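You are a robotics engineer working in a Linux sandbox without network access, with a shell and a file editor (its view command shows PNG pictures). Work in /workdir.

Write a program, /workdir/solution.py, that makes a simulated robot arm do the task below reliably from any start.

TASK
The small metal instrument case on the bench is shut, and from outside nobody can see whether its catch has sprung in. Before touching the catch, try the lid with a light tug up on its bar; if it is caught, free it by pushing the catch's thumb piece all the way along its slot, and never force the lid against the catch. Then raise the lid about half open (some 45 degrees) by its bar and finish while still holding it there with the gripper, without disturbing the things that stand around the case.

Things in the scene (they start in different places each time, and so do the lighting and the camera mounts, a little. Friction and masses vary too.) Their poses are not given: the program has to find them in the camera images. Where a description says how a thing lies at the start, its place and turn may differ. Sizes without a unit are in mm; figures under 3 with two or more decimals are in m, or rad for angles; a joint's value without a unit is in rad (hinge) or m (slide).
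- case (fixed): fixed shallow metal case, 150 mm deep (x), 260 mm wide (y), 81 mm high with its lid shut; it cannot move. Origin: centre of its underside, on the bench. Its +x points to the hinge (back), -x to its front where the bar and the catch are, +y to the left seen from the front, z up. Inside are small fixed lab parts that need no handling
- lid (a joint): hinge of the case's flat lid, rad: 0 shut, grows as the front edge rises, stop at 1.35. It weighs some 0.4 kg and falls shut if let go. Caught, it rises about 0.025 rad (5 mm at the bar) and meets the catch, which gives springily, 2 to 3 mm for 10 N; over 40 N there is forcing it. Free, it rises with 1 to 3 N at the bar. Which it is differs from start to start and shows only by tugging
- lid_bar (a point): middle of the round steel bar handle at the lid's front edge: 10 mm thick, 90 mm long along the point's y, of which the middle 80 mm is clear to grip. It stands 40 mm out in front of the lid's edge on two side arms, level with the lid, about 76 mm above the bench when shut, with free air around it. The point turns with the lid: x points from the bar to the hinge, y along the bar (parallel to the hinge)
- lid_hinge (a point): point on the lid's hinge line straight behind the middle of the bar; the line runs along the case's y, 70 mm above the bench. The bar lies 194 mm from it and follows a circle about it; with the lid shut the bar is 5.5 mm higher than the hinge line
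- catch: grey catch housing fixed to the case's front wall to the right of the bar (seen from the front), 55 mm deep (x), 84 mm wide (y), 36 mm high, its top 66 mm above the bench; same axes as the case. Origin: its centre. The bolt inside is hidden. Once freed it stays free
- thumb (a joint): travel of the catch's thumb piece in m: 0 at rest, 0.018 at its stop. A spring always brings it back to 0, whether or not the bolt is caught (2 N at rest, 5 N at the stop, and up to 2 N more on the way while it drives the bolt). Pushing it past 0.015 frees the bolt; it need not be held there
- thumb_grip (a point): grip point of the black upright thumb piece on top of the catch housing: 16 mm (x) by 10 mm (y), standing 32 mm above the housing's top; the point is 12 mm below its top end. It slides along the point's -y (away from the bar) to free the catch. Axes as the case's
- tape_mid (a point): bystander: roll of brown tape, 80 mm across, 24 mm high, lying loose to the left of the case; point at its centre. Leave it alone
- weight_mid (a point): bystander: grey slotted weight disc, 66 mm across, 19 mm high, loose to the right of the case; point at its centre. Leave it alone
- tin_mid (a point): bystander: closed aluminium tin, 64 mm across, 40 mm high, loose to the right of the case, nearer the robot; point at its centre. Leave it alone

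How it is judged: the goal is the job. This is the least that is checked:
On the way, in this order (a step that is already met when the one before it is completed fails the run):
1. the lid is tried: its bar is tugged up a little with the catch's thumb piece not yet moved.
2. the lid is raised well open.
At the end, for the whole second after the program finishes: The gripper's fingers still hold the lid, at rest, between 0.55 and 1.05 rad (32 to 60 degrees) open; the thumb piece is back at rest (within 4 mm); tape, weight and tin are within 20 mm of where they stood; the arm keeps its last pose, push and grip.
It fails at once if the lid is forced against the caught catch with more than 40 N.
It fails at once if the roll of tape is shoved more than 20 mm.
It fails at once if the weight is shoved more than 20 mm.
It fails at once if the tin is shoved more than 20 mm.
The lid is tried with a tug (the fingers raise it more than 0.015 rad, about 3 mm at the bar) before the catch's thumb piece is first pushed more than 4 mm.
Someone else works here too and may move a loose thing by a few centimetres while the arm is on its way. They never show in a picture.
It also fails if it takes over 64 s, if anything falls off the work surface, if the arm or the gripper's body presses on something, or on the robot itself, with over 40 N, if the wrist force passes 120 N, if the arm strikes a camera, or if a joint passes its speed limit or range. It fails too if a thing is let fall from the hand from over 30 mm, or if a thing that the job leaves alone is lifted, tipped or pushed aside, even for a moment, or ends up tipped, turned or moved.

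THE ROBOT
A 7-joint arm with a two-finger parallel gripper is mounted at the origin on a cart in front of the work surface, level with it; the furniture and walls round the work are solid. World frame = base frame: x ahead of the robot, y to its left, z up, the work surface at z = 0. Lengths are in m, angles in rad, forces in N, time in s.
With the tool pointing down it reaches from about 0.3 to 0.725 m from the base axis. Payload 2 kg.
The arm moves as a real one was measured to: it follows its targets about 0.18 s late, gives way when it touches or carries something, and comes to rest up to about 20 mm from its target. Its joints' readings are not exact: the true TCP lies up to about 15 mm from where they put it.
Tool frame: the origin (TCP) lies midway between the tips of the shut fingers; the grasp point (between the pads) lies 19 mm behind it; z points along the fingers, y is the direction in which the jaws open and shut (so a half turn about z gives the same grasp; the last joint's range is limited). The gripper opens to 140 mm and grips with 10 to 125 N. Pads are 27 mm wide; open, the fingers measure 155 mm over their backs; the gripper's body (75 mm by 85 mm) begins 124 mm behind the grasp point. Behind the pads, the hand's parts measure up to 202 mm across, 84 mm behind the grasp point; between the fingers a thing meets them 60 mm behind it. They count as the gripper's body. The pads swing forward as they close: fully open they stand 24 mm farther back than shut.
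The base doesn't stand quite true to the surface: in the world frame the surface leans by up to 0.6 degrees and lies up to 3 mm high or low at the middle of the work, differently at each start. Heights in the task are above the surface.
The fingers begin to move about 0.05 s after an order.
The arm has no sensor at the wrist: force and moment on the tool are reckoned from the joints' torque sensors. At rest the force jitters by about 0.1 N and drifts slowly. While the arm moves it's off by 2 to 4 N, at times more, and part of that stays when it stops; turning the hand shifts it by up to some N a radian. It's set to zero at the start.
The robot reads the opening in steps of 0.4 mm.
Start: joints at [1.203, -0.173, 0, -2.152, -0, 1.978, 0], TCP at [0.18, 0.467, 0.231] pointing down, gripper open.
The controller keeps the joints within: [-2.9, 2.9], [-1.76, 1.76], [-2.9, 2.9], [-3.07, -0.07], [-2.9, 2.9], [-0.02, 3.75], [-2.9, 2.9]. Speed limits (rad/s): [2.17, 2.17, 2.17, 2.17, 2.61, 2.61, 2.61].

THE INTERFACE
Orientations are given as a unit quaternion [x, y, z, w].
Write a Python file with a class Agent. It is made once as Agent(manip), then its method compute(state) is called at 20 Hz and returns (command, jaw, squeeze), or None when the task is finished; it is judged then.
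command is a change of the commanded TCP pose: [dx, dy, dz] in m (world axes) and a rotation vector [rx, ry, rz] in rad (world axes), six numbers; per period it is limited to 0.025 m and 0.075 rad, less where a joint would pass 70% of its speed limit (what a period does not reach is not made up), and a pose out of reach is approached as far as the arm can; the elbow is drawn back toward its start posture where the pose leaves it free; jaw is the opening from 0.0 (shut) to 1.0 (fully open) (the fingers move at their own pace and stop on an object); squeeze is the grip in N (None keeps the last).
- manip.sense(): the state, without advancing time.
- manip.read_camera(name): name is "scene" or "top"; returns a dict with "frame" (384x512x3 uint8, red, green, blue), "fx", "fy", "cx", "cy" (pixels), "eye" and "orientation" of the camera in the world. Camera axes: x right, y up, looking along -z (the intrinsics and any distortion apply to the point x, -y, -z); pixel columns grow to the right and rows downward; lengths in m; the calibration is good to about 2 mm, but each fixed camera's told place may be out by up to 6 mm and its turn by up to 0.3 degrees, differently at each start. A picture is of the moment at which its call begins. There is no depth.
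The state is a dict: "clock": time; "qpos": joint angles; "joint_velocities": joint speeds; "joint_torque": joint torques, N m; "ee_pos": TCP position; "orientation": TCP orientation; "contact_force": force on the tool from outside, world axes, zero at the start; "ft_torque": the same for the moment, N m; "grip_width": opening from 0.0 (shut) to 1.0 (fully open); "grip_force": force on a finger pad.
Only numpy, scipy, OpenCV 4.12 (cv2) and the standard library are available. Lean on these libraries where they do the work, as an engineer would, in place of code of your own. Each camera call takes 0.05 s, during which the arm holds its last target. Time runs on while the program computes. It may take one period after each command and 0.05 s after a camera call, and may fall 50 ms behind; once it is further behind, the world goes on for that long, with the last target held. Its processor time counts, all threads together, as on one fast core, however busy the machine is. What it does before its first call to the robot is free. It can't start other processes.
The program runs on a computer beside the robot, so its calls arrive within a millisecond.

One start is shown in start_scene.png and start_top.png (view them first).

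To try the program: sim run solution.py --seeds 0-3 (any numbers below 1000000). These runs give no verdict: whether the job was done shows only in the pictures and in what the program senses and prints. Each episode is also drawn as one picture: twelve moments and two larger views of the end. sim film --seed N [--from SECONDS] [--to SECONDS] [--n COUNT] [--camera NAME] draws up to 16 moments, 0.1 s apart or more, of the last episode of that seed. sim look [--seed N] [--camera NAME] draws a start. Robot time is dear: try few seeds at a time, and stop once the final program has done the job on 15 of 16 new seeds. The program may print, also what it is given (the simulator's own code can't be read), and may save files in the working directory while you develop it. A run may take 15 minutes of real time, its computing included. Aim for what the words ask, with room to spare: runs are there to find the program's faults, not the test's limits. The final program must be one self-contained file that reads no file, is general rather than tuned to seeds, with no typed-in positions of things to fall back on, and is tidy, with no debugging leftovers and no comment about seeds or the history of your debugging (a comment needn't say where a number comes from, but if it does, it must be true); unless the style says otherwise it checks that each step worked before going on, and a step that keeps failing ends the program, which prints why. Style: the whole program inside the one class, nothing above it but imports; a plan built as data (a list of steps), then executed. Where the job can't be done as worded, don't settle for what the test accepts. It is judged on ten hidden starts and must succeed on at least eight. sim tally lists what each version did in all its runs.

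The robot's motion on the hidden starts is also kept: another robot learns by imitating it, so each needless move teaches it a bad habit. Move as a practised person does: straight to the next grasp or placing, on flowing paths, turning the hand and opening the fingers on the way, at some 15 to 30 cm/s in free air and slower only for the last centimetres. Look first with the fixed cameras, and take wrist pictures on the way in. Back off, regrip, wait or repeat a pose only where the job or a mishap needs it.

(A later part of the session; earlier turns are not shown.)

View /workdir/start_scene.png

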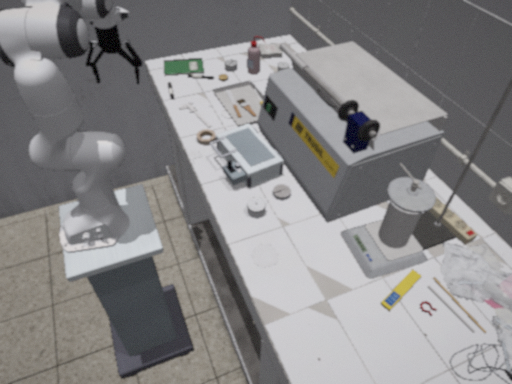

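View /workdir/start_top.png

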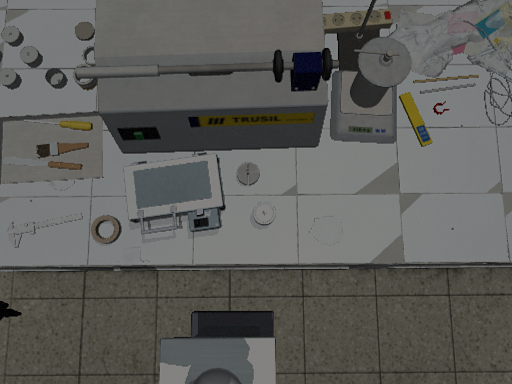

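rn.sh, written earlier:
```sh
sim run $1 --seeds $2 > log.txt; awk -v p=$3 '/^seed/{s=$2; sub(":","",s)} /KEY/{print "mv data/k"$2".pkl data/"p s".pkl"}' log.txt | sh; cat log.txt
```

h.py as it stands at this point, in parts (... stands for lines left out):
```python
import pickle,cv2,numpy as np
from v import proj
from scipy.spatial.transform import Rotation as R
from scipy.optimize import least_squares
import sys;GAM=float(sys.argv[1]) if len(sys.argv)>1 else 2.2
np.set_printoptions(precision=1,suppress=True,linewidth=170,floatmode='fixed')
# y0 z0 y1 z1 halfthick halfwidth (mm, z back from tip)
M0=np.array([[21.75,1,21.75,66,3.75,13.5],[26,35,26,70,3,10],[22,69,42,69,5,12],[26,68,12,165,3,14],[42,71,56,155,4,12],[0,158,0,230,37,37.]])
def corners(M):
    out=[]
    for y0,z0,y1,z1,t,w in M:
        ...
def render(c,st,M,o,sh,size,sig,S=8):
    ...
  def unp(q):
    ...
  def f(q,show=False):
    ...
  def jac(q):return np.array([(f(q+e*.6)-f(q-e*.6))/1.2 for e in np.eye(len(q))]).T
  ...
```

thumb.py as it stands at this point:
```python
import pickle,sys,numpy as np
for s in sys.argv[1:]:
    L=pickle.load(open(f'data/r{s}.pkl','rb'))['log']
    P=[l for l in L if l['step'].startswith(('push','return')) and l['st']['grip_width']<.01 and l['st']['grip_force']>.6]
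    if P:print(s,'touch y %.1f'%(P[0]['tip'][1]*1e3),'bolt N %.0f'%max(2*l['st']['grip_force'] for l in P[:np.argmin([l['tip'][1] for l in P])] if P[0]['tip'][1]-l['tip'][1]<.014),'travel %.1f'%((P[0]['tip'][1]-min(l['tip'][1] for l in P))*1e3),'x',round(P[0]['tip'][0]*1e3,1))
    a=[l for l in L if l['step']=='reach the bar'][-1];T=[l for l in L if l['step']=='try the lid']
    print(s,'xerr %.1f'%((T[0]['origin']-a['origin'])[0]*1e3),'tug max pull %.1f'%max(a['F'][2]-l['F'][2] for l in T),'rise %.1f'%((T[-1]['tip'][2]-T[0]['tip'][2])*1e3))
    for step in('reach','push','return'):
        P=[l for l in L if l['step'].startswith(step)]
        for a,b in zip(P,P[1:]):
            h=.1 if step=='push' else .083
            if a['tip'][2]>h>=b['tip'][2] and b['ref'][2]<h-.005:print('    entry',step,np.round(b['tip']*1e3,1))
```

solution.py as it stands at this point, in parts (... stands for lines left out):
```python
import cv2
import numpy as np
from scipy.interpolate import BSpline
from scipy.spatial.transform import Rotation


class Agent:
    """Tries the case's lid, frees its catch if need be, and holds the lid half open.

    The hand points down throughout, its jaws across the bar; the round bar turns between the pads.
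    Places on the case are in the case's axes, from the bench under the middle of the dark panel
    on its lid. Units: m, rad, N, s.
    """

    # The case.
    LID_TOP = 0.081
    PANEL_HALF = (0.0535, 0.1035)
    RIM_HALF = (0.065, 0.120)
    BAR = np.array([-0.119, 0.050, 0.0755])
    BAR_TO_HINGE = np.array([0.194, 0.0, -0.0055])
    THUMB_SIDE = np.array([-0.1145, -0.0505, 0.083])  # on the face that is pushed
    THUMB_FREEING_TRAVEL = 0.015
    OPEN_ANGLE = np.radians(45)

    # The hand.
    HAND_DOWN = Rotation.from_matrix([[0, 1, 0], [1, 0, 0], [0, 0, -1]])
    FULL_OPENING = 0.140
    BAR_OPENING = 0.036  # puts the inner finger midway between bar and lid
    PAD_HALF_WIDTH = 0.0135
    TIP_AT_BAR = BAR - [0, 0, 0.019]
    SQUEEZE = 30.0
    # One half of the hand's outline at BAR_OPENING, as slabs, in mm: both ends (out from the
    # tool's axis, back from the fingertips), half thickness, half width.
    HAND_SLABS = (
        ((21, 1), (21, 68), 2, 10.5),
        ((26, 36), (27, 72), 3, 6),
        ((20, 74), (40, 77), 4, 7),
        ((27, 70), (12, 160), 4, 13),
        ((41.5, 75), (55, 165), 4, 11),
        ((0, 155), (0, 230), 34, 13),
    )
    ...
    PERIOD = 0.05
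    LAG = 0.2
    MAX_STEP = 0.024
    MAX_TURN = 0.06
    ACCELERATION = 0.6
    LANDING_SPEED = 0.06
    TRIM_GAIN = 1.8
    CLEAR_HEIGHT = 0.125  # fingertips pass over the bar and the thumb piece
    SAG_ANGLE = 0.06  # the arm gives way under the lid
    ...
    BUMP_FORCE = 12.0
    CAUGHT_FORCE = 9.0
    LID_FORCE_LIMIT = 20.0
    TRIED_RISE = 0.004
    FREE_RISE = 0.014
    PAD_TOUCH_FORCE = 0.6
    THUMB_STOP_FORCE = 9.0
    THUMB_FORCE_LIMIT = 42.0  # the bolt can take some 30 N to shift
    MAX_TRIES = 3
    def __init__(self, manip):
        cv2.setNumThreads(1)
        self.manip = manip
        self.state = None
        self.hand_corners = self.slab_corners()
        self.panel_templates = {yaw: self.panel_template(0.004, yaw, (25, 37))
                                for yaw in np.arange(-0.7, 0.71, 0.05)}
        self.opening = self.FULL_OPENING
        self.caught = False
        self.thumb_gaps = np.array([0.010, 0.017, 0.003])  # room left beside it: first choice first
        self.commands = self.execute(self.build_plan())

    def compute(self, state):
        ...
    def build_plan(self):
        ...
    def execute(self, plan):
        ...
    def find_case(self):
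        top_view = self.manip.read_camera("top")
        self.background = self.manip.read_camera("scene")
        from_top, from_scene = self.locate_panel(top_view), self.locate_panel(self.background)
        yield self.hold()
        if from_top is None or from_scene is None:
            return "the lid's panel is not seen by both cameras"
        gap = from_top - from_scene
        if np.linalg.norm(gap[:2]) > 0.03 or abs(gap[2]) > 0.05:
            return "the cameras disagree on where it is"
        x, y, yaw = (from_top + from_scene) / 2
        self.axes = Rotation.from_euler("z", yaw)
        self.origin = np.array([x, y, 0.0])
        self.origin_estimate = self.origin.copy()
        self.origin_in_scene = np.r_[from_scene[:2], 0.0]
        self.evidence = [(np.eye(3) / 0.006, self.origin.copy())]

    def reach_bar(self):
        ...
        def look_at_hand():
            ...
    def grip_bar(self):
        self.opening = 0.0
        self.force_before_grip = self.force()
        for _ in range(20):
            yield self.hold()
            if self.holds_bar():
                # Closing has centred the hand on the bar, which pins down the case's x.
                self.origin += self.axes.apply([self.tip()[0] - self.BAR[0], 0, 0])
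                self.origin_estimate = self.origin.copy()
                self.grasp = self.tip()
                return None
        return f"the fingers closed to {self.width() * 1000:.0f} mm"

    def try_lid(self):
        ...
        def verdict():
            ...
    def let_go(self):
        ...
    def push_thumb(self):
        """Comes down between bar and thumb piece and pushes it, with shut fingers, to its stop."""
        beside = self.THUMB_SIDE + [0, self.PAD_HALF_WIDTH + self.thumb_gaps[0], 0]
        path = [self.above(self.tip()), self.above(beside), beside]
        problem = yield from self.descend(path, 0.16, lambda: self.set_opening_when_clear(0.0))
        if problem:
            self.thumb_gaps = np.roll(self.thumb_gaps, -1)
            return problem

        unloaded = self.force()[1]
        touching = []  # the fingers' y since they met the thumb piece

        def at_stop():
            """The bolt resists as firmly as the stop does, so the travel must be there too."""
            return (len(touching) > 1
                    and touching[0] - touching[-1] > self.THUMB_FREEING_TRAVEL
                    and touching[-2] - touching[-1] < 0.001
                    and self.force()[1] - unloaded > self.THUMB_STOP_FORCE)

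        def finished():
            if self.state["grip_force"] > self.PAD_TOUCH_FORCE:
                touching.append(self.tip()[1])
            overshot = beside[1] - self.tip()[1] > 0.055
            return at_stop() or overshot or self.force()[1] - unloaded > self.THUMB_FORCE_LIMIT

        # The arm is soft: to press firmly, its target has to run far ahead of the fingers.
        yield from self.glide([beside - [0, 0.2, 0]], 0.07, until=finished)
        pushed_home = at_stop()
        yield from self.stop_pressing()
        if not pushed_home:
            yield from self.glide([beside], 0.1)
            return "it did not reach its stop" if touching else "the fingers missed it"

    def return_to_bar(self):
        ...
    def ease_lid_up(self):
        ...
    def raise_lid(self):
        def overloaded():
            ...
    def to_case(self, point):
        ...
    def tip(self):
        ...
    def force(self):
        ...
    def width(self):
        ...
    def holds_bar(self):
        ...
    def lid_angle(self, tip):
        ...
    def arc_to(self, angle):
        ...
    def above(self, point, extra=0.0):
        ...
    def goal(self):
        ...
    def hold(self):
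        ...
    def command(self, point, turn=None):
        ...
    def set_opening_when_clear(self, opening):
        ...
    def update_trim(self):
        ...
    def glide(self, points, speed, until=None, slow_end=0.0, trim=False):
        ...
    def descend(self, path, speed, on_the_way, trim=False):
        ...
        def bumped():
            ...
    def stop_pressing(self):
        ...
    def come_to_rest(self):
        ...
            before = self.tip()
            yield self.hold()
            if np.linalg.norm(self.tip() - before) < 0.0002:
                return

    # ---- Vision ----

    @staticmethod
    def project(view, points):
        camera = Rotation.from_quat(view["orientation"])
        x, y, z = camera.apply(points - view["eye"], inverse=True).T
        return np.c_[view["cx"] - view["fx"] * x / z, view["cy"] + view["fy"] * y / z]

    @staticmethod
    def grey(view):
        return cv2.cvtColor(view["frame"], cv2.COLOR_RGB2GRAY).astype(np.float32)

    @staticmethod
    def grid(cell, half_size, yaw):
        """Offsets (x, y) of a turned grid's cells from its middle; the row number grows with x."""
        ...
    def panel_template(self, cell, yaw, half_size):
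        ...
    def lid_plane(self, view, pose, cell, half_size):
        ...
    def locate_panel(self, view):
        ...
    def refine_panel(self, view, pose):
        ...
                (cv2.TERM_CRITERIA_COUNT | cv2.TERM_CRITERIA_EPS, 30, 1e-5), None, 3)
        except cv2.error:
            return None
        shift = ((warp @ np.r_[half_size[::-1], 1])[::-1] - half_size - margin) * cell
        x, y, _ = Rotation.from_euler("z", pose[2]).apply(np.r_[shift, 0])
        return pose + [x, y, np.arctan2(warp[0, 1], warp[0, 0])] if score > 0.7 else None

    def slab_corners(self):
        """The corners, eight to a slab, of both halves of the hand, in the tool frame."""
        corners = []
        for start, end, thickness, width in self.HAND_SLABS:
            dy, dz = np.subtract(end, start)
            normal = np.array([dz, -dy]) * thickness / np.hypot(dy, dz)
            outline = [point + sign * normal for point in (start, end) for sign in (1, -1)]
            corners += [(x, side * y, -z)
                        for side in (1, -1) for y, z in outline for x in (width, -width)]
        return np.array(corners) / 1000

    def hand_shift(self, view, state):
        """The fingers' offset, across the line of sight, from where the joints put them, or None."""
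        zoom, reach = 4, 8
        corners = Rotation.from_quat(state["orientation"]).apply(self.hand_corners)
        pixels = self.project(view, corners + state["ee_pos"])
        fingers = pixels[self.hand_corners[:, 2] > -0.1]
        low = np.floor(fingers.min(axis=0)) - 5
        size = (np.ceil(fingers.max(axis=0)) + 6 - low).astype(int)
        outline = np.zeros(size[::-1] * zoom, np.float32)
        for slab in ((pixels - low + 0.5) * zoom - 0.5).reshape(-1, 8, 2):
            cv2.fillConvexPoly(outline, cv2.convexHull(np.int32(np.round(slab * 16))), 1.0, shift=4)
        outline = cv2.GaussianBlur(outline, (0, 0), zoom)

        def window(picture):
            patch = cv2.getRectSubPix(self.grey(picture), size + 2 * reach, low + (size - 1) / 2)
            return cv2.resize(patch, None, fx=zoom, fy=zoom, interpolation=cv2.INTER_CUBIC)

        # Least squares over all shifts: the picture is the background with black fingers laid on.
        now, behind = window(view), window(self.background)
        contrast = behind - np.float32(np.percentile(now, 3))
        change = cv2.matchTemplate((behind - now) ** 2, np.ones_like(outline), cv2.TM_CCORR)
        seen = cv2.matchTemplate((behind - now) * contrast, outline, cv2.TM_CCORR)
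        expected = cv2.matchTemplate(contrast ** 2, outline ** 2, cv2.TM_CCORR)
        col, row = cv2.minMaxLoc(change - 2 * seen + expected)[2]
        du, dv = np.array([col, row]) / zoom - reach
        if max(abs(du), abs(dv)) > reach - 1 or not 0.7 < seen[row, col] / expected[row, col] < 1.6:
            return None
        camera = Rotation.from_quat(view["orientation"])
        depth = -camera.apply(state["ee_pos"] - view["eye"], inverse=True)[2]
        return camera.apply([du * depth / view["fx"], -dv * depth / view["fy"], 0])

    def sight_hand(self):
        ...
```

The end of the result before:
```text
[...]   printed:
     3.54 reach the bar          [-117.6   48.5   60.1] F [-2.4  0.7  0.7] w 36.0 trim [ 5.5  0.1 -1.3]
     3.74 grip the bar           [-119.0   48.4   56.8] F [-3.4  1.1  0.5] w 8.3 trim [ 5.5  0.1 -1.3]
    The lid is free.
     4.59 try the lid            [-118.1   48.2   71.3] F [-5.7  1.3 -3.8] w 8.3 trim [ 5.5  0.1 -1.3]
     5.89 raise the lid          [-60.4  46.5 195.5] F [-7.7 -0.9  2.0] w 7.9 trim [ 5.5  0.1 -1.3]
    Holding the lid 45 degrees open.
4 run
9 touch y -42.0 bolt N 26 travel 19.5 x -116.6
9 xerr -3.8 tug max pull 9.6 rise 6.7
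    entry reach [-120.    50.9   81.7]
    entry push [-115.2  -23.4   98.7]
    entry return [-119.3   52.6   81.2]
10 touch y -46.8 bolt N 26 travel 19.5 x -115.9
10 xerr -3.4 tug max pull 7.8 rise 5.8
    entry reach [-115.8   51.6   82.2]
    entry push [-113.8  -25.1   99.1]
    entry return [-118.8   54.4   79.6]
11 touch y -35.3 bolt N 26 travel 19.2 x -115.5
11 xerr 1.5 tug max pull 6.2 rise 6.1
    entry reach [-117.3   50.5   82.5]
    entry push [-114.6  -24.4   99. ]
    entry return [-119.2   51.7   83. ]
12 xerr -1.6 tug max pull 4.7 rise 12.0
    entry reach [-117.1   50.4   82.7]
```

```bash
cd /workdir; python - <<'E'
s=open('solution.py').read()
def rep(x,y):
    global s
    assert x in s,x
    s=s.replace(x,y)
rep("""    SQUEEZE = 30.0
""","""    SQUEEZE = 30.0
    READING_BIAS = np.array([0.005, -0.007, 0.003])  # usual reported minus true TCP, over the bench
""")
rep("self.origin = np.array([x, y, 0.0])","self.origin = np.array([x, y, 0.0]) + self.READING_BIAS")
rep("""        self.thumb_gaps = np.array([0.010, 0.017, 0.003])  # room left beside it: first choice first
""","""        # Where to come down beside the thumb piece. The second and third choices lie along the
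        # scene camera's line of sight, where the estimate is weakest.
        self.thumb_gaps = np.array([[0, 0.012, 0], [0, 0.020, -0.007], [0, 0.004, 0.007]])
""")
rep("beside = self.THUMB_SIDE + [0, self.PAD_HALF_WIDTH + self.thumb_gaps[0], 0]","beside = self.THUMB_SIDE + [0, self.PAD_HALF_WIDTH, 0] + self.thumb_gaps[0]")
rep("""            self.thumb_gaps = np.roll(self.thumb_gaps, -1)
""","""            self.thumb_gaps = np.roll(self.thumb_gaps, -1, axis=0)
""")
rep("""        if not pushed_home:
""","""        if not pushed_home:
            self.thumb_gaps = np.roll(self.thumb_gaps, -1, axis=0)
""")
open('solution.py','w').write(s)
E
cat > inj.py <<'E'


class Agent(Agent):
    n=0
    def sight_hand(s):
        super().sight_hand();s.n+=1
        if s.n<=3:s.origin_estimate=s.origin_estimate+ERR
E
for e in "9 0.018,0,0" "11 0,0,0" "10 0.004,0.011,-0.010" "11 -0.004,-0.010,0.009"; do set -- $e; [ $2 = 0,0,0 ] && continue; (cat solution.py devtail.py inj.py; echo "ERR=np.array([$2])") > dev2.py; echo "== $e"; sh rn.sh dev2.py $1 i | grep -v -e KEY -e drawn -e find -e sight; done
```

```text
== 9 0.018,0,0
seed 9: ran (15.54 s, 0.19 s of it while the program computed)
  peaks (forces smoothed over 0.04 s; joint_speed as a share of its limit): {'wrist_N': 29.48, 'joint_speed': 0.48}
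  printed:
     3.39 reach the bar          [-108.4   54.0   99.7] F [-0.1 -0.4 -2.6] w 36.0 trim [ 7.3  2.3 -0.3]
    Could not reach the bar: the fingers were held up on the way down.
     5.29 reach the bar          [-121.8   47.7   59.3] F [-1.2  1.0 -0.5] w 36.0 trim [4.8 0.8 0.5]
     5.49 grip the bar           [-119.0   48.5   57.0] F [-0.9  0.1 -0.5] w 8.3 trim [4.8 0.8 0.5]
    The lid is caught.
     6.19 try the lid            [-118.4   48.4   64.4] F [  0.1   1.6 -11.4] w 8.3 trim [4.8 0.8 0.5]
     6.69 let go                 [-118.9   48.3   60.1] F [ 0.5  0.5 -1.8] w 18.2 trim [4.8 0.8 0.5]
    10.09 push the thumb piece   [-117.3  -55.5   83.7] F [-4.2  9.4  3.9] w 0.0 trim [5.0 0.5 0.1]
    11.89 return to the bar      [-119.1   51.6   60.3] F [-1.1 -0.3 -1.3] w 36.0 trim [ 5.2  0.0 -0.2]
    12.09 grip the bar again     [-119.0   51.0   56.5] F [-4.1  1.3  3.0] w 8.3 trim [ 5.2  0.0 -0.2]
    The lid is free.
    12.94 ease the lid up        [-117.8   50.8   71.8] F [-3.0 -0.4 -3.4] w 8.3 trim [ 5.2  0.0 -0.2]
    14.24 raise the lid          [-58.0  49.1 195.0] F [-4.4 -0.7 -0.2] w 8.3 trim [ 5.2  0.0 -0.2]
    Holding the lid 46 degrees open.
1 run
== 10 0.004,0.011,-0.010
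seed 10: ran (16.85 s, 0.2 s of it while the program computed)
  peaks (forces smoothed over 0.04 s; joint_speed as a share of its limit): {'wrist_N': 29.88, 'joint_speed': 0.31}
  printed:
     3.85 reach the bar          [-116.8   48.5   58.9] F [ 0.3 -0.4  0.5] w 36.0 trim [ 6.2 -0.5 -1.1]
     4.05 grip the bar           [-119.0   48.8   55.3] F [-3.4 -2.0 -0.4] w 8.7 trim [ 6.2 -0.5 -1.1]
    The lid is caught.
     4.80 try the lid            [-118.3   49.0   62.7] F [ -3.7  -0.9 -11.0] w 8.7 trim [ 6.2 -0.5 -1.1]
     5.35 let go                 [-118.7   49.2   56.1] F [-1.4 -0.3 -0.9] w 18.6 trim [ 6.2 -0.5 -1.1]
     7.30 push the thumb piece   [-107.5  -23.0  101.0] F [-1.1 -1.2  0.4] w 0.0 trim [ 6.2 -0.5 -1.1]
    Could not push the thumb piece: the fingers were held up on the way down.
     8.50 push the thumb piece   [-108.0  -16.9  100.1] F [-1.5 -0.5 -0.8] w 0.0 trim [ 6.2 -0.5 -1.1]
    Could not push the thumb piece: the fingers were held up on the way down.
    11.35 push the thumb piece   [-116.2  -71.2   89.1] F [-4.6  9.7  4.0] w 0.0 trim [ 6.0 -0.4 -1.3]
    13.20 return to the bar      [-117.8   53.4   59.3] F [-1.0 -0.5  1.5] w 36.0 trim [ 5.7 -1.1 -1.4]
    13.40 grip the bar again     [-119.0   52.5   55.1] F [-5.1  0.4  1.7] w 8.7 trim [ 5.7 -1.1 -1.4]
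    The lid is free.
    14.30 ease the lid up        [-117.7   52.2   71.4] F [-4.3 -0.2 -3.9] w 8.7 trim [ 5.7 -1.1 -1.4]
    15.55 raise the lid          [-58.6  50.0 192.8] F [-5.7 -2.5  0.9] w 8.7 trim [ 5.7 -1.1 -1.4]
    Holding the lid 45 degrees open.
1 run
== 11 -0.004,-0.010,0.009
seed 11: ran (16.8 s, 0.2 s of it while the program computed)
  peaks (forces smoothed over 0.04 s; joint_speed as a share of its limit): {'wrist_N': 28.85, 'joint_speed': 0.37}
  printed:
     3.45 reach the bar          [-118.0   48.6   59.6] F [1.2 0.1 0.6] w 36.0 trim [ 5.4  0.7 -0.9]
     3.65 grip the bar           [-119.0   48.6   58.3] F [ 3.4 -1.5 -2.1] w 7.1 trim [ 5.4  0.7 -0.9]
    The lid is caught.
     4.45 try the lid            [-118.3   48.4   65.2] F [  1.8  -0.4 -10.0] w 7.1 trim [ 5.4  0.7 -0.9]
     5.05 let go                 [-119.0   47.9   58.6] F [ 1.4 -0.3  0.5] w 29.7 trim [ 5.4  0.7 -0.9]
     8.35 push the thumb piece   [-112.1  -56.3   81.4] F [ -1.2 -13.6   2.8] w -0.0 trim [ 5.5  0.8 -1.2]
    Could not push the thumb piece: it did not reach its stop.
    11.40 push the thumb piece   [-115.4  -39.6   75.1] F [-2.7  8.3  5.2] w 0.0 trim [ 5.6  1.6 -1.4]
    13.15 return to the bar      [-118.4   52.9   58.7] F [1.0 1.0 1.0] w 36.0 trim [ 5.4  0.7 -1.6]
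    13.35 grip the bar again     [-119.0   51.9   55.2] F [-4.6  2.4  5.2] w 7.9 trim [ 5.4  0.7 -1.6]
    The lid is free.
    14.20 ease the lid up        [-118.3   51.9   69.2] F [-1.5 -1.2 -1.8] w 7.5 trim [ 5.4  0.7 -1.6]
    15.50 raise the lid          [-60.9  49.8 193.1] F [-5.7 -2.0  3.7] w 7.5 trim [ 5.4  0.7 -1.6]
    Holding the lid 45 degrees open.
1 run
```

```bash
cd /workdir; sed -i '/yield from self.glide(\[beside\], 0.1)/d' solution.py; sed -n '/def push_thumb/,/def return_to_bar/p' solution.py | tail -10; sim run solution.py --seeds 100-103; sim run solution.py --seeds 104-107
```

```text

        # The arm is soft: to press firmly, its target has to run far ahead of the fingers.
        yield from self.glide([beside - [0, 0.2, 0]], 0.07, until=finished)
        pushed_home = at_stop()
        yield from self.stop_pressing()
        if not pushed_home:
            self.thumb_gaps = np.roll(self.thumb_gaps, -1, axis=0)
            return "it did not reach its stop" if touching else "the fingers missed it"

    def return_to_bar(self):
seed 100: ran (7.22 s, 0.23 s of it while the program computed)
  peaks (forces smoothed over 0.04 s; joint_speed as a share of its limit): {'wrist_N': 9.77, 'joint_speed': 0.28}
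  printed:
    The lid is free.
    Holding the lid 45 degrees open.
seed 101: ran (14.75 s, 0.2 s of it while the program computed)
  peaks (forces smoothed over 0.04 s; joint_speed as a share of its limit): {'wrist_N': 34.31, 'joint_speed': 0.33}
  printed:
    The lid is caught.
    The lid is free.
    Holding the lid 45 degrees open.
seed 102: ran (7.17 s, 0.22 s of it while the program computed)
  peaks (forces smoothed over 0.04 s; joint_speed as a share of its limit): {'wrist_N': 7.87, 'joint_speed': 0.32}
  printed:
    The lid is free.
    Holding the lid 45 degrees open.
seed 103: ran (14.86 s, 0.26 s of it while the program computed)
  peaks (forces smoothed over 0.04 s; joint_speed as a share of its limit): {'wrist_N': 34.2, 'joint_speed': 0.33}
  printed:
    The lid is caught.
    The lid is free.
    Holding the lid 45 degrees open.
seed 100 drawn, picture: /workdir/pics/film_48_100.png
seed 101 drawn, picture: /workdir/pics/film_48_101.png
seed 102 drawn, picture: /workdir/pics/film_48_102.png
seed 103 drawn, picture: /workdir/pics/film_48_103.png
4 run
seed 104: ran (7.27 s, 0.22 s of it while the program computed)
  peaks (forces smoothed over 0.04 s; joint_speed as a share of its limit): {'wrist_N': 5.55, 'joint_speed': 0.36}
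  printed:
    The lid is free.
    Holding the lid 45 degrees open.
seed 105: ran (15.22 s, 0.22 s of it while the program computed)
  peaks (forces smoothed over 0.04 s; joint_speed as a share of its limit): {'wrist_N': 29.55, 'joint_speed': 0.41}
  printed:
    The lid is caught.
    The lid is free.
    Holding the lid 46 degrees open.
seed 106: ran (2.38 s, 0.62 s of it while the program computed)
  peaks (forces smoothed over 0.04 s; joint_speed as a share of its limit): {'wrist_N': 0.06, 'joint_speed': 0.0}
  printed:
    Could not find the case: the cameras disagree on where it is.
    Could not find the case: the cameras disagree on where it is.
    Could not find the case: the cameras disagree on where it is.
    Giving up after 3 tries.
seed 107: ran (14.13 s, 0.23 s of it while the program computed)
  peaks (forces smoothed over 0.04 s; joint_speed as a share of its limit): {'wrist_N': 28.85, 'joint_speed': 0.31}
  printed:
    The lid is caught.
    The lid is free.
    Holding the lid 45 degrees open.
seed 104 drawn, picture: /workdir/pics/film_52_104.png
seed 105 drawn, picture: /workdir/pics/film_52_105.png
seed 106 drawn, picture: /workdir/pics/film_52_106.png
seed 107 drawn, picture: /workdir/pics/film_52_107.png
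4 run
```

```bash
cd /workdir; sh rn.sh cap.py 106 s >/dev/null; cat > t2.py <<'E'
import pickle,glob,cv2,numpy as np
from solution import Agent
np.set_printoptions(precision=3,suppress=True)
a=Agent(None);d=pickle.load(open('data/s106.pkl','rb'));T=[]
for n in('top','scene'):
    print(a.locate_panel(d[n]));T.append(d[n]['frame'][...,::-1])
P=[cv2.cvtColor(cv2.resize(a.lid_plane(d[n],[.56,0,0],.002,(110,250))[::-1,::-1],(1024,452)).astype(np.uint8),cv2.COLOR_GRAY2BGR) for n in('top','scene')]
cv2.imwrite('pics/a.png',np.vstack([np.hstack(T)]+P))
E
python t2.py
```

View /workdir/pics/a.png

View /workdir/pics/film_48_101.png

```text
[ 0.544  0.014 -0.12 ]
[0.555 0.02  0.032]
```

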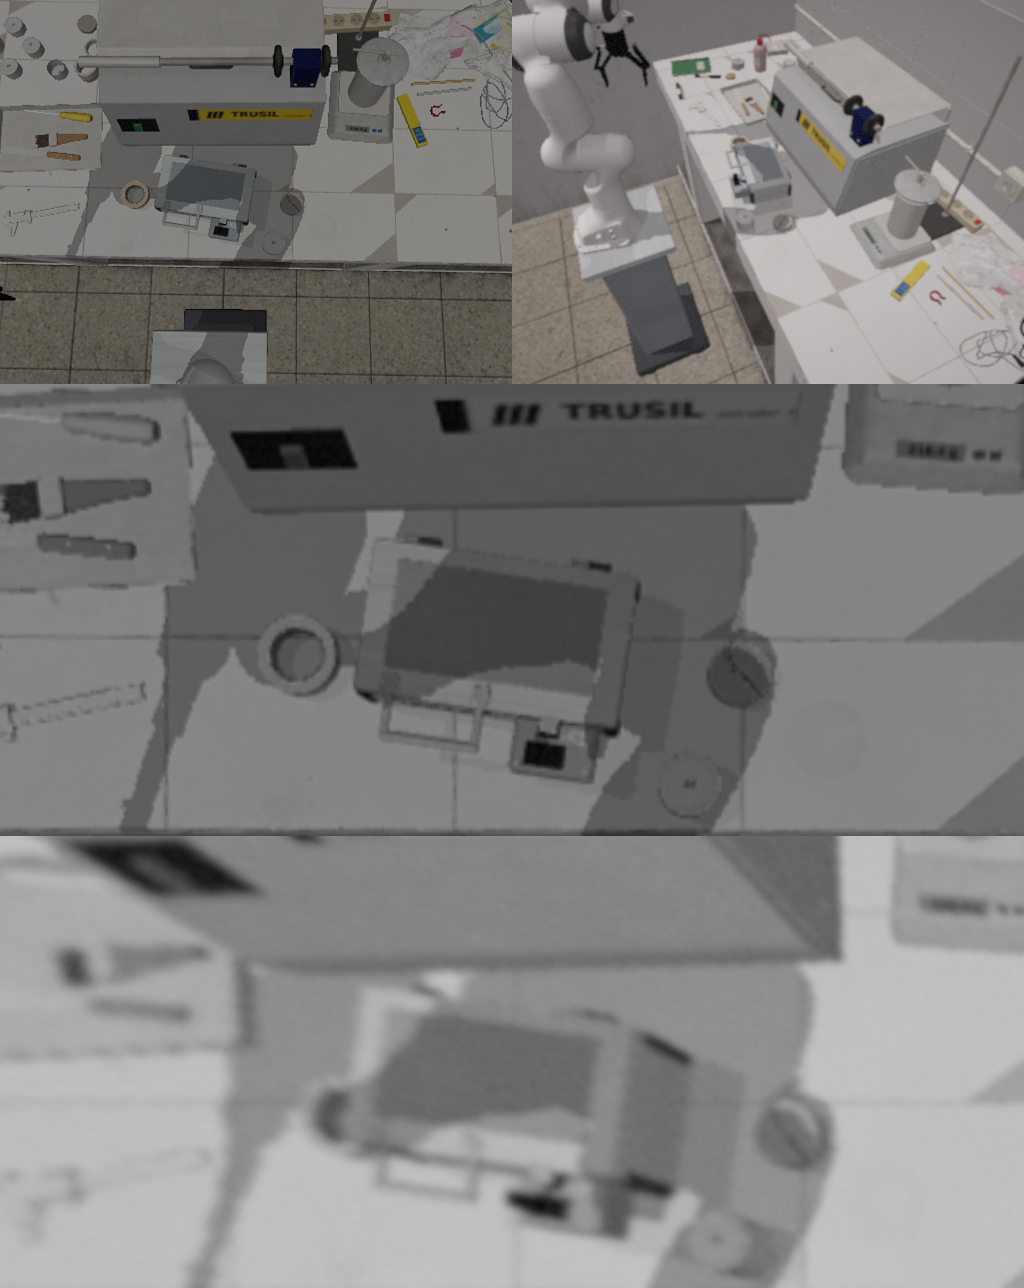

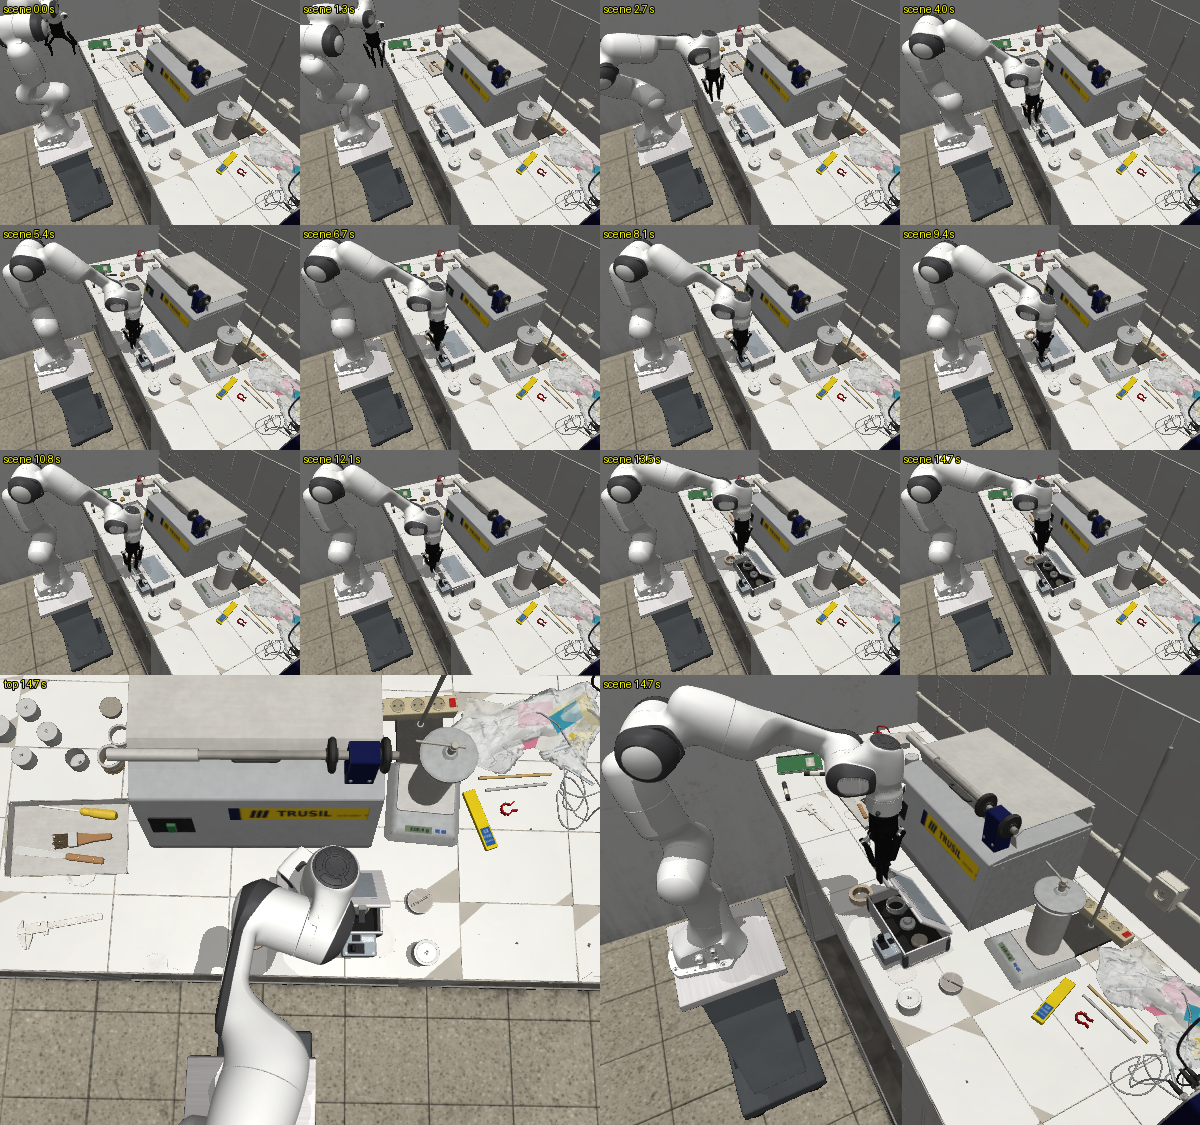

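```bash
cd /workdir; cp solution.py old.py; python - <<'E'
s=open('solution.py').read()
def rep(x,y):
    global s
    assert x in s,x
    s=s.replace(x,y)
a=s.index("    @staticmethod\n    def grid");b=s.index("    def slab_corners")
s=s[:a]+'''    def panel_outline(self, yaw):
        """Points round the panel's edge, from its middle, and their outward normals."""
        points, normals = [], []
        for normal in np.array([(1, 0), (-1, 0), (0, 1), (0, -1)]):
            side = np.abs(normal[::-1])
            half = self.PANEL_HALF @ side - 0.004
            for along in np.linspace(-half, half, int(half / 0.001)):
                points.append(normal * self.PANEL_HALF + along * side)
                normals.append(normal)
        turn = Rotation.from_euler("z", yaw).as_matrix()[:2, :2]
        return np.array(points) @ turn.T, np.array(normals) @ turn.T

    def lid_brightness(self, view, points):
        """Log brightness at a 2-D array of (x, y) points on the plane of the shut lid."""
        flat = points.reshape(-1, 2)
        pixels = self.project(view, np.c_[flat, np.full(len(flat), self.LID_TOP)])
        pixels = pixels.reshape(points.shape).astype(np.float32)
        return np.log(cv2.remap(self.grey(view), pixels, None, cv2.INTER_CUBIC).clip(5))

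    def locate_panel(self, view, middle, half_range, yaws):
        """The panel's (x, y, yaw) within a search range, or None.

        It goes by the dark-to-bright edge, since the arm's shadow may lie across the lid.
        """
        cell, half_template = 0.004, 31
        rows, cols = np.round(np.divide(half_range, cell)).astype(int) + half_template
        grid = np.moveaxis(np.mgrid[-rows:rows + 1, -cols:cols + 1], 0, -1) * cell
        plane = cv2.GaussianBlur(self.lid_brightness(view, middle + grid), (0, 0), 0.7)
        slope = np.dstack(np.gradient(plane))
        slope /= np.linalg.norm(slope, axis=2, keepdims=True) + 0.02
        matches = []
        for yaw in yaws:
            points, normals = self.panel_outline(yaw)
            template = np.zeros((2 * half_template + 1, 2 * half_template + 1, 2), np.float32)
            np.add.at(template, tuple(np.round(points.T / cell).astype(int) + half_template), normals)
            _, score, _, (col, row) = cv2.minMaxLoc(cv2.matchTemplate(slope, template, cv2.TM_CCORR))
            matches.append((score, *(middle + grid[row + half_template, col + half_template]), yaw))
        pose = np.array(max(matches)[1:])
        for _ in range(2):
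            pose, support = self.fit_panel(view, pose)
        return pose if support > 0.5 else None

    def fit_panel(self, view, pose):
        """Fits the outline to the nearby edge; also returns the share of it that is seen."""
        points, normals = self.panel_outline(pose[2])
        offsets = np.linspace(-0.007, 0.007, 29)
        across = (pose[:2] + points)[:, None] + offsets[:, None] * normals[:, None]
        slope = np.gradient(cv2.GaussianBlur(self.lid_brightness(view, across), (0, 0), 2), offsets, axis=1)
        edge = offsets[slope.argmax(axis=1)]
        clear = slope.max(axis=1) > 5
        motion = np.c_[normals, points[:, 0] * normals[:, 1] - points[:, 1] * normals[:, 0]]
        fit = least_squares(lambda change: (motion @ change - edge) * clear, np.zeros(3),
                            loss="cauchy", f_scale=0.001, x_scale=[0.001, 0.001, 0.01], gtol=1e-12)
        return pose + fit.x, np.mean(clear & (np.abs(fit.fun) < 0.002))

'''+s[b:]
rep("from scipy.spatial","from scipy.optimize import least_squares\nfrom scipy.spatial")
rep("""    PANEL_HALF = (0.0535, 0.1035)
    RIM_HALF = (0.065, 0.120)
""","""    PANEL_HALF = np.array([0.0535, 0.1035])
""")
rep("""        self.panel_templates = {yaw: self.panel_template(0.004, yaw, (25, 37))
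                                for yaw in np.arange(-0.7, 0.71, 0.05)}
""","")
a=s.index("        from_top, from_scene =");b=s.index("        self.origin_estimate = self.origin.copy()")
s=s[:a]+'''        from_top = self.locate_panel(top_view, *self.BENCH_IN_REACH, np.arange(-0.7, 0.71, 0.04))
        yield self.hold()
        if from_top is None:
            return "the top camera does not show the lid's panel"
        from_scene = self.locate_panel(self.background, from_top[:2], (0.024, 0.024), from_top[2:])
        if from_scene is None or abs(from_scene[2] - from_top[2]) > 0.05:
            return "the scene camera does not confirm it"
        self.axes = Rotation.from_euler("z", from_top[2])
        self.origin = np.r_[(from_top + from_scene)[:2] / 2, 0.0] + self.READING_BIAS
'''+s[b:]
rep("    # The case.\n","    BENCH_IN_REACH = (np.array([0.55, 0.0]), (0.17, 0.38))  # middle and half size of the search\n\n    # The case.\n")
rep("""        now, behind = window(view), window(self.background)
""","""        now = window(view)
        behind = np.maximum(window(self.background), now)  # the arm's shadow has moved on since
""")
open('solution.py','w').write(s)
E
for r in 200-207 208-215 216-223; do sh rn.sh cap.py $r s >/dev/null; done
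cat > t3.py <<'E'
import pickle,glob,cv2,time,numpy as np,solution,old
np.set_printoptions(precision=1,suppress=True,formatter={'float':'{:6.1f}'.format})
class A(solution.Agent):
    def fit_panel(s,v,p):
        r=super().fit_panel(v,p);s.sup=r[1];return r
a=A(None);o=old.Agent(None);rng=np.random.default_rng(0)
def loc(d):
    t=a.locate_panel(d['top'],*a.BENCH_IN_REACH,np.arange(-0.7,0.71,0.04));s1=a.sup
    if t is None:return None,None,s1,0
    s=a.locate_panel(d['scene'],t[:2],(.024,.024),t[2:]);return t,s,s1,a.sup
T=[];E=[];bad=0
for f in sorted(glob.glob('data/s*.pkl')):
    d=pickle.load(open(f,'rb'));t0=time.time();t,s,s1,s2=loc(d);dt=time.time()-t0
    print(f[5:-4].ljust(5),'%.2f %.2f %.2fs'%(s1,s2,dt),*([(t-o.locate_panel(d['top']))*1e3,(s-o.locate_panel(d['scene']))*1e3,(t-s)*1e3] if s is not None else ['FAIL']))
    if s is None:continue
    g=np.moveaxis(np.mgrid[50:-80:-1,80:-80:-1],0,-1)*.002;c,sn=np.cos(t[2]),np.sin(t[2])
    T.append(np.vstack([np.exp(a.lid_brightness(d[n],g@np.array([[c,sn],[-sn,c]])+p[:2])) for n,p in(('top',t),('scene',s))]))
    for k in range(6):
        poly=t[:2]+rng.uniform(-.2,.2,(5,2));k_=rng.uniform(.55,.75);e={}
        for n in('top','scene'):
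            m=np.zeros((384*4,512*4),np.float32);cv2.fillPoly(m,[np.int32(a.project(d[n],np.c_[poly,np.full(5,.081)])*4)],1)
            m=cv2.GaussianBlur(cv2.resize(m,(512,384),interpolation=cv2.INTER_AREA),(0,0),.4 if n=='top' else 1)
            e[n]=dict(d[n],frame=np.uint8(d[n]['frame']*(1-m*(1-k_))[...,None]))
        t2,s2_,u,v=loc(e)
        if s2_ is None:bad+=1
        else:E.append(np.r_[(t2-t)*1e3,(s2_-s)*1e3,u*100,v*100])
print('shadow fails',bad,len(E),'max',np.abs(E).max(0),'min sup',np.min(E,0)[-2:])
T+=[T[0]*0]*(-len(T)%10);cv2.imwrite('pics/a.png',np.vstack([np.hstack(T[i:i+10]) for i in range(0,len(T),10)]).clip(0,255).astype(np.uint8))
E
python t3.py
```

View /workdir/pics/a.png

```text
s0    1.00 0.85 0.13s [  -0.6    0.2    1.6] [  -0.1    0.0   -0.6] [   1.9   -7.7    3.6]
s1    1.00 0.75 0.11s [  -0.3   -0.5   -1.0] [   0.5   -0.4    1.1] [  -7.5    5.3    1.9]
s10   1.00 0.83 0.11s [  -0.8   -0.2    2.0] [   0.4    0.1    0.9] [  -7.0   -7.0    2.6]
s106  1.00 0.72 0.11s [  -1.7    2.0  -26.4] [  -8.9    6.0 -171.7] [  -3.6   -9.7   -7.0]
s11   1.00 0.59 0.12s [  -0.4    0.0   -1.5] [   1.0    0.1   -3.4] [  -0.1    4.8    1.8]
s2    1.00 0.86 0.11s [  -0.6   -0.3    1.0] [  -1.0   -2.0   -2.0] [   7.3   -5.4   -2.3]
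s200  1.00 0.85 0.13s [  -0.6   -0.4    0.7] [   0.1    0.1   -4.4] [  -5.6   -8.5    2.2]
s201  0.99 0.88 0.11s [  -0.5   -0.5   -3.2] [   0.1   -0.0   -1.3] [  -3.5    3.6   -3.7]
s202  1.00 0.49 0.11s FAIL
s203  1.00 0.72 0.12s [  -0.2   -0.5   -0.7] [   0.2   -0.2   -7.2] [ -10.6    8.9    4.8]
s204  1.00 0.66 0.11s [  -0.1   -0.2   -1.8] [   0.6   -0.2    9.5] [  -0.1   -4.3   -7.3]
s205  1.00 0.76 0.11s [  -0.1   -3.0    2.6] [   0.8   -4.6    1.0] [  -1.0   -5.2    3.0]
s206  0.95 0.50 0.11s FAIL
s207  1.00 0.65 0.11s [  -0.2   -0.9    0.5] [   1.3   -0.4    2.3] [ -11.7    0.9    6.9]
s208  1.00 0.88 0.11s [  -0.6   -0.2    0.6] [  -0.2   -1.2   -2.7] [  -8.2   -5.7    4.7]
s209  1.00 0.88 0.12s [  -0.5   -0.7   -0.6] [   0.2   -0.4   -2.5] [   1.2  -12.7    0.9]
s210  1.00 0.75 0.12s [  -0.2   -0.3   -0.4] [   0.2    0.2    1.9] [  -0.1  -19.8    1.7]
s211  0.99 0.72 0.11s [  -0.1   -0.2   -0.1] [   0.2   -0.7    9.6] [   2.9    6.2  -14.2]
s212  1.00 0.86 0.12s [  -0.4   -0.6    3.4] [   0.3    0.1    7.0] [   4.2    1.3   -4.7]
s213  1.00 0.81 0.12s [  -0.7   -0.7   -1.5] [  -0.4    0.2   -0.0] [  -2.2   10.4    0.3]
s214  1.00 0.54 0.12s [  -0.5   -0.2    0.0] [  -0.8    0.9   -2.0] [   0.6    3.4    1.5]
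s215  1.00 0.81 0.12s [  -0.3   -0.7    1.8] [   0.1   -0.8   -5.3] [ -11.8   -1.3   10.2]
s216  1.00 0.76 0.12s [  -0.4   -0.5    0.1] [   0.8   -1.1   -7.9] [  -3.8    0.2    7.2]
s217  1.00 0.79 0.12s [  -0.7   -0.5    1.8] [  -0.7   -0.8    4.7] [   3.0   -2.0   -3.9]
s218  1.00 0.57 0.12s [  -0.4   -0.1    0.6] [  -1.9    0.0    1.1] [   0.6   -9.7   -3.8]
s219  1.00 0.51 0.12s [  -0.5   -0.3   -1.6] [  -1.9    0.6    3.6] [   5.6    7.6    3.9]
s220  1.00 0.80 0.12s [  -0.3   -0.1   -1.0] [   0.5   -0.6    9.9] [  -8.0   -1.4   -2.4]
s221  1.00 0.71 0.12s [  -0.5    0.1    0.4] [  -0.4    0.4   -4.3] [ -13.1    4.5   -1.5]
s222  1.00 0.64 0.12s [  -0.8   -0.4    1.4] [   0.7    0.4    0.9] [  -9.0   -6.6    9.3]
s223  1.00 0.65 0.12s [  -0.8   -0.5    3.5] [   0.2   -2.0    1.6] [  -3.5   13.1    2.7]
s3    1.00 0.67 0.12s [  -0.7   -0.7    1.2] [  -0.3    0.4    4.3] [   2.8    0.8   -5.1]
s4    1.00 0.92 0.12s [  -0.2   -0.4   -0.3] [  -0.1   -0.6   -1.5] [  -0.6   -3.1   -4.3]
s5    1.00 0.72 0.12s [  -0.4   -0.4   -2.1] [  -0.7   -0.2    4.6] [   0.4    0.9  -11.2]
s6    0.99 0.95 0.12s [  -0.2   -0.5    2.2] [   0.0   -0.9   -2.6] [  -2.7   -8.8    5.2]
s7    1.00 0.93 0.12s [  -0.4   -0.4    2.2] [   0.1   -0.2   -2.1] [   2.4   -2.7   10.4]
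s8    1.00 0.60 0.11s [  -0.2   -0.2   -0.5] [   0.7    1.1   -8.1] [  -7.2   -1.0    3.1]
s9    1.00 0.89 0.11s [  -0.2   -0.3    0.4] [   0.1    0.2    6.7] [   7.9   -7.4   -6.0]
shadow fails 3 207 max [   0.2    0.4    5.2    2.5    3.1   24.5  100.0   95.6] min sup [  82.8   50.7]
```

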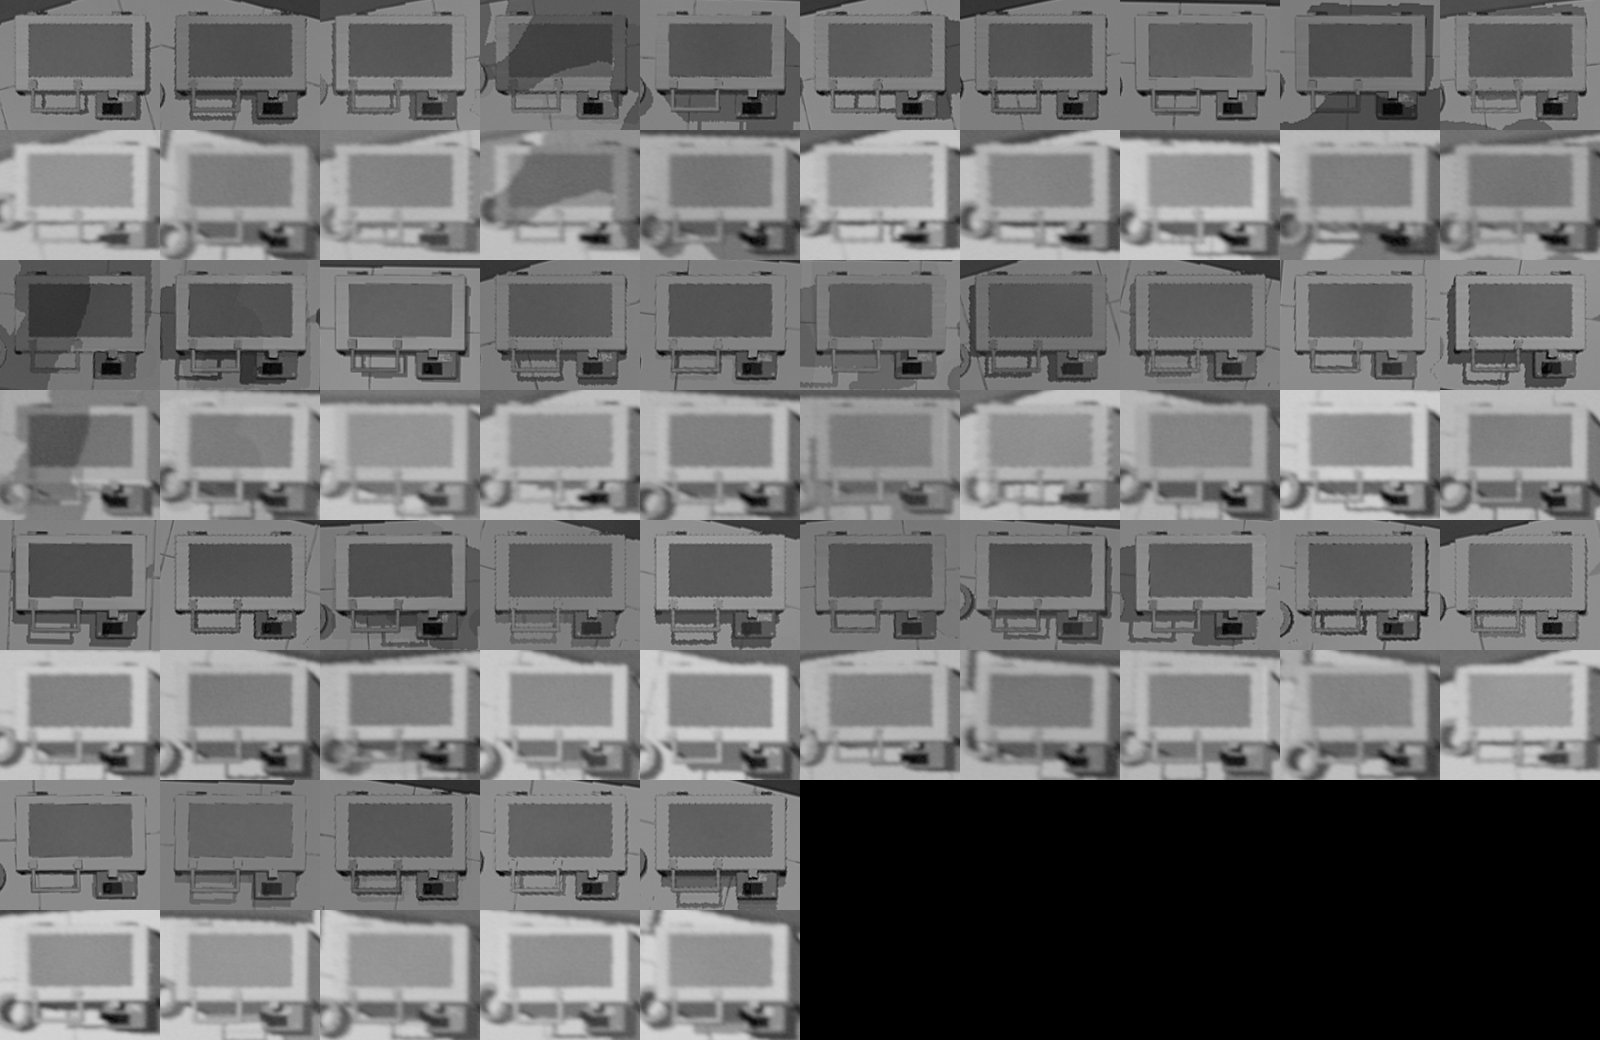

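```bash
cd /workdir; python - <<'E'
s=open('solution.py').read()
def rep(x,y):
    global s
    assert x in s,x
    s=s.replace(x,y)
rep("np.linspace(-0.007, 0.007, 29)","np.linspace(-0.012, 0.012, 49)")
rep("""        slope = np.gradient(cv2.GaussianBlur(self.lid_brightness(view, across), (0, 0), 2), offsets, axis=1)
        edge = offsets[slope.argmax(axis=1)]
""","""        profiles = cv2.GaussianBlur(self.lid_brightness(view, across), (0, 0), 4)
        near = np.abs(offsets) < 0.007
        slope = np.gradient(profiles, offsets, axis=1)[:, near]
        edge = offsets[near][slope.argmax(axis=1)]
""")
rep("np.abs(fit.fun) < 0.002","np.abs(fit.fun) < 0.003")
rep("(0.024, 0.024)","(0.036, 0.036)")
rep("np.r_[(from_top + from_scene)[:2] / 2, 0.0]","np.r_[from_top[:2], 0.0]")
open('solution.py','w').write(s)
E
sed -i 's/(.024,.024)/(.036,.036)/' t3.py; python t3.py
python - <<'E'
import pickle,numpy as np,solution,old
np.set_printoptions(precision=1,suppress=True)
a=solution.Agent(None);o=old.Agent(None)
for s in (0,1,2,3,4,5,6,7,8,9,10,11,12):
    P=pickle.load(open(f'data/r{s}.pkl','rb'))['pics'];a.background=o.background=P[1][2]
    print(s,*[(a.hand_shift(c,st)-o.hand_shift(c,st))*1e3 for n,st,c in P[2:5]])
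E
```

```text
s0    1.00 1.00 0.11s [  -0.4    0.2    1.6] [  -0.3   -0.5    0.5] [   2.3   -7.1    2.5]
s1    1.00 1.00 0.11s [  -0.2   -0.4   -1.0] [   0.8   -0.2   -0.8] [  -7.8    5.3    3.8]
s10   1.00 1.00 0.11s [  -0.7   -0.1    1.4] [   0.3    0.1    0.2] [  -6.8   -6.9    2.7]
s106  1.00 0.88 0.11s [  -1.6    2.1  -26.4] [  -9.3    6.3 -177.0] [  -3.1   -9.9   -1.8]
s11   1.00 0.98 0.11s [  -0.3    0.1   -2.0] [   1.0    0.2   -2.0] [   0.1    4.9   -0.2]
s2    1.00 1.00 0.11s [  -0.4   -0.3    0.2] [  -1.0   -2.3   -4.5] [   7.5   -5.1   -0.5]
s200  1.00 0.99 0.11s [  -0.5   -0.3    0.1] [  -0.0   -0.2   -1.1] [  -5.4   -8.2   -1.7]
s201  1.00 1.00 0.11s [  -0.4   -0.3   -3.1] [   0.1   -0.0    0.2] [  -3.4    3.8   -5.2]
s202  1.00 0.51 0.11s [  -0.4   -0.3    0.5] [   2.2   -2.5   -4.4] [   7.8    9.1    2.2]
s203  1.00 0.95 0.11s [  -0.1   -0.4   -0.5] [  -0.5    0.8   -0.7] [  -9.7    8.0   -1.4]
s204  1.00 0.92 0.11s [  -0.1   -0.1   -1.7] [   0.4   -0.3   10.9] [   0.2   -4.2   -8.5]
s205  1.00 0.99 0.11s [  -0.1   -2.9    2.3] [  -0.6   -4.8    0.5] [   0.5   -5.0    3.2]
s206  1.00 0.51 0.11s [  -0.5    0.2   -0.8] [  -1.8    1.8   -1.3] [   0.3   -0.2    7.1]
s207  1.00 1.00 0.11s [  -0.0   -0.7    0.3] [   1.0   -0.7    2.9] [ -11.2    1.3    6.1]
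s208  1.00 0.99 0.11s [  -0.5   -0.2    1.1] [  -0.3   -1.4   -2.6] [  -8.1   -5.5    5.1]
s209  1.00 1.00 0.11s [  -0.4   -0.6   -0.2] [   0.1   -0.8   -2.8] [   1.4  -12.3    1.6]
s210  1.00 0.98 0.12s [  -0.1   -0.2   -0.9] [   0.7    0.2   -3.1] [  -0.4  -19.8    6.2]
s211  1.00 1.00 0.12s [  -0.0   -0.2   -0.1] [   0.1   -0.8    4.4] [   3.1    6.3   -9.0]
s212  1.00 1.00 0.12s [  -0.3   -0.4    3.9] [   0.2   -0.0    5.1] [   4.5    1.5   -2.3]
s213  1.00 0.96 0.12s [  -0.6   -0.5   -0.9] [  -0.3    0.5   -2.8] [  -2.3   10.3    3.7]
s214  1.00 0.73 0.12s [  -0.4   -0.1    0.0] [  -1.3    0.8    0.5] [   1.1    3.5   -0.9]
s215  1.00 1.00 0.13s [  -0.2   -0.5    1.1] [   0.1   -1.0   -5.3] [ -11.8   -0.9    9.5]
s216  1.00 0.97 0.13s [  -0.3   -0.4    1.1] [   1.0   -1.3   -5.3] [  -3.8    0.6    5.7]
s217  1.00 0.98 0.14s [  -0.6   -0.3    2.4] [  -0.8   -1.0    3.3] [   3.3   -1.7   -2.0]
s218  1.00 0.78 0.13s [  -0.2   -0.1    0.5] [  -1.8   -1.1    5.3] [   0.7   -8.6   -8.1]
s219  1.00 0.72 0.13s [  -0.5   -0.2   -1.8] [  -1.9    0.6    3.8] [   5.6    7.8    3.5]
s220  1.00 1.00 0.13s [  -0.2    0.1   -0.5] [   0.4   -0.5    5.0] [  -7.8   -1.3    3.0]
s221  1.00 0.92 0.14s [  -0.4    0.2    0.7] [  -0.9    0.4   -0.4] [ -12.5    4.6   -5.1]
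s222  1.00 0.96 0.13s [  -0.7   -0.3    1.2] [  -1.0    0.2    2.1] [  -7.1   -6.3    7.9]
s223  1.00 0.84 0.13s [  -0.7   -0.4    3.2] [   0.3   -2.3    1.4] [  -3.4   13.5    2.6]
s3    1.00 0.95 0.12s [  -0.6   -0.7    0.9] [  -0.2    0.7    3.7] [   2.8    0.6   -4.9]
s4    1.00 1.00 0.12s [  -0.1   -0.4   -0.8] [  -0.1   -0.7   -2.0] [  -0.5   -2.9   -4.2]
s5    1.00 0.91 0.12s [  -0.2   -0.3   -1.4] [  -1.2   -0.2    0.2] [   1.0    1.1   -6.1]
s6    1.00 1.00 0.11s [  -0.2   -0.4    2.6] [  -0.1   -0.9   -1.7] [  -2.5   -8.7    4.8]
s7    1.00 1.00 0.11s [  -0.2   -0.3    2.0] [   0.1   -0.2    0.5] [   2.6   -2.5    7.6]
s8    1.00 0.89 0.11s [  -0.1   -0.1   -0.2] [   0.8    1.3   -4.2] [  -7.1   -1.0   -0.5]
s9    1.00 1.00 0.11s [  -0.1   -0.2   -0.3] [   0.1    0.1    4.1] [   8.0   -7.2   -4.1]
shadow fails 2 220 max [   0.3    0.9    4.0    4.7    5.6   28.5  100.0  100.0] min sup [  92.2   50.3]
0 [0. 0. 0.] [0. 0. 0.] [0. 0. 0.]
1 [0. 0. 0.] [0. 0. 0.] [0. 0. 0.]
2 [0. 0. 0.] [0. 0. 0.] [0. 0. 0.]
3 [0. 0. 0.] [0. 0. 0.] [0. 0. 0.]
4 [0. 0. 0.] [0. 0. 0.] [0. 0. 0.]
5 [0. 0. 0.] [0. 0. 0.] [0. 0. 0.]
6 [0. 0. 0.] [0. 0. 0.] [0. 0. 0.]
7 [0. 0. 0.] [0. 0. 0.] [0. 0. 0.]
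8 [0. 0. 0.] [0. 0. 0.] [0. 0. 0.]
9 [0. 0. 0.] [0. 0. 0.] [0. 0. 0.]
10 [0. 0. 0.] [0. 0. 0.] [0. 0. 0.]
11 [0. 0. 0.] [0. 0. 0.] [0. 0. 0.]
12 [0. 0. 0.] [0. 0. 0.] [0. 0. 0.]
```

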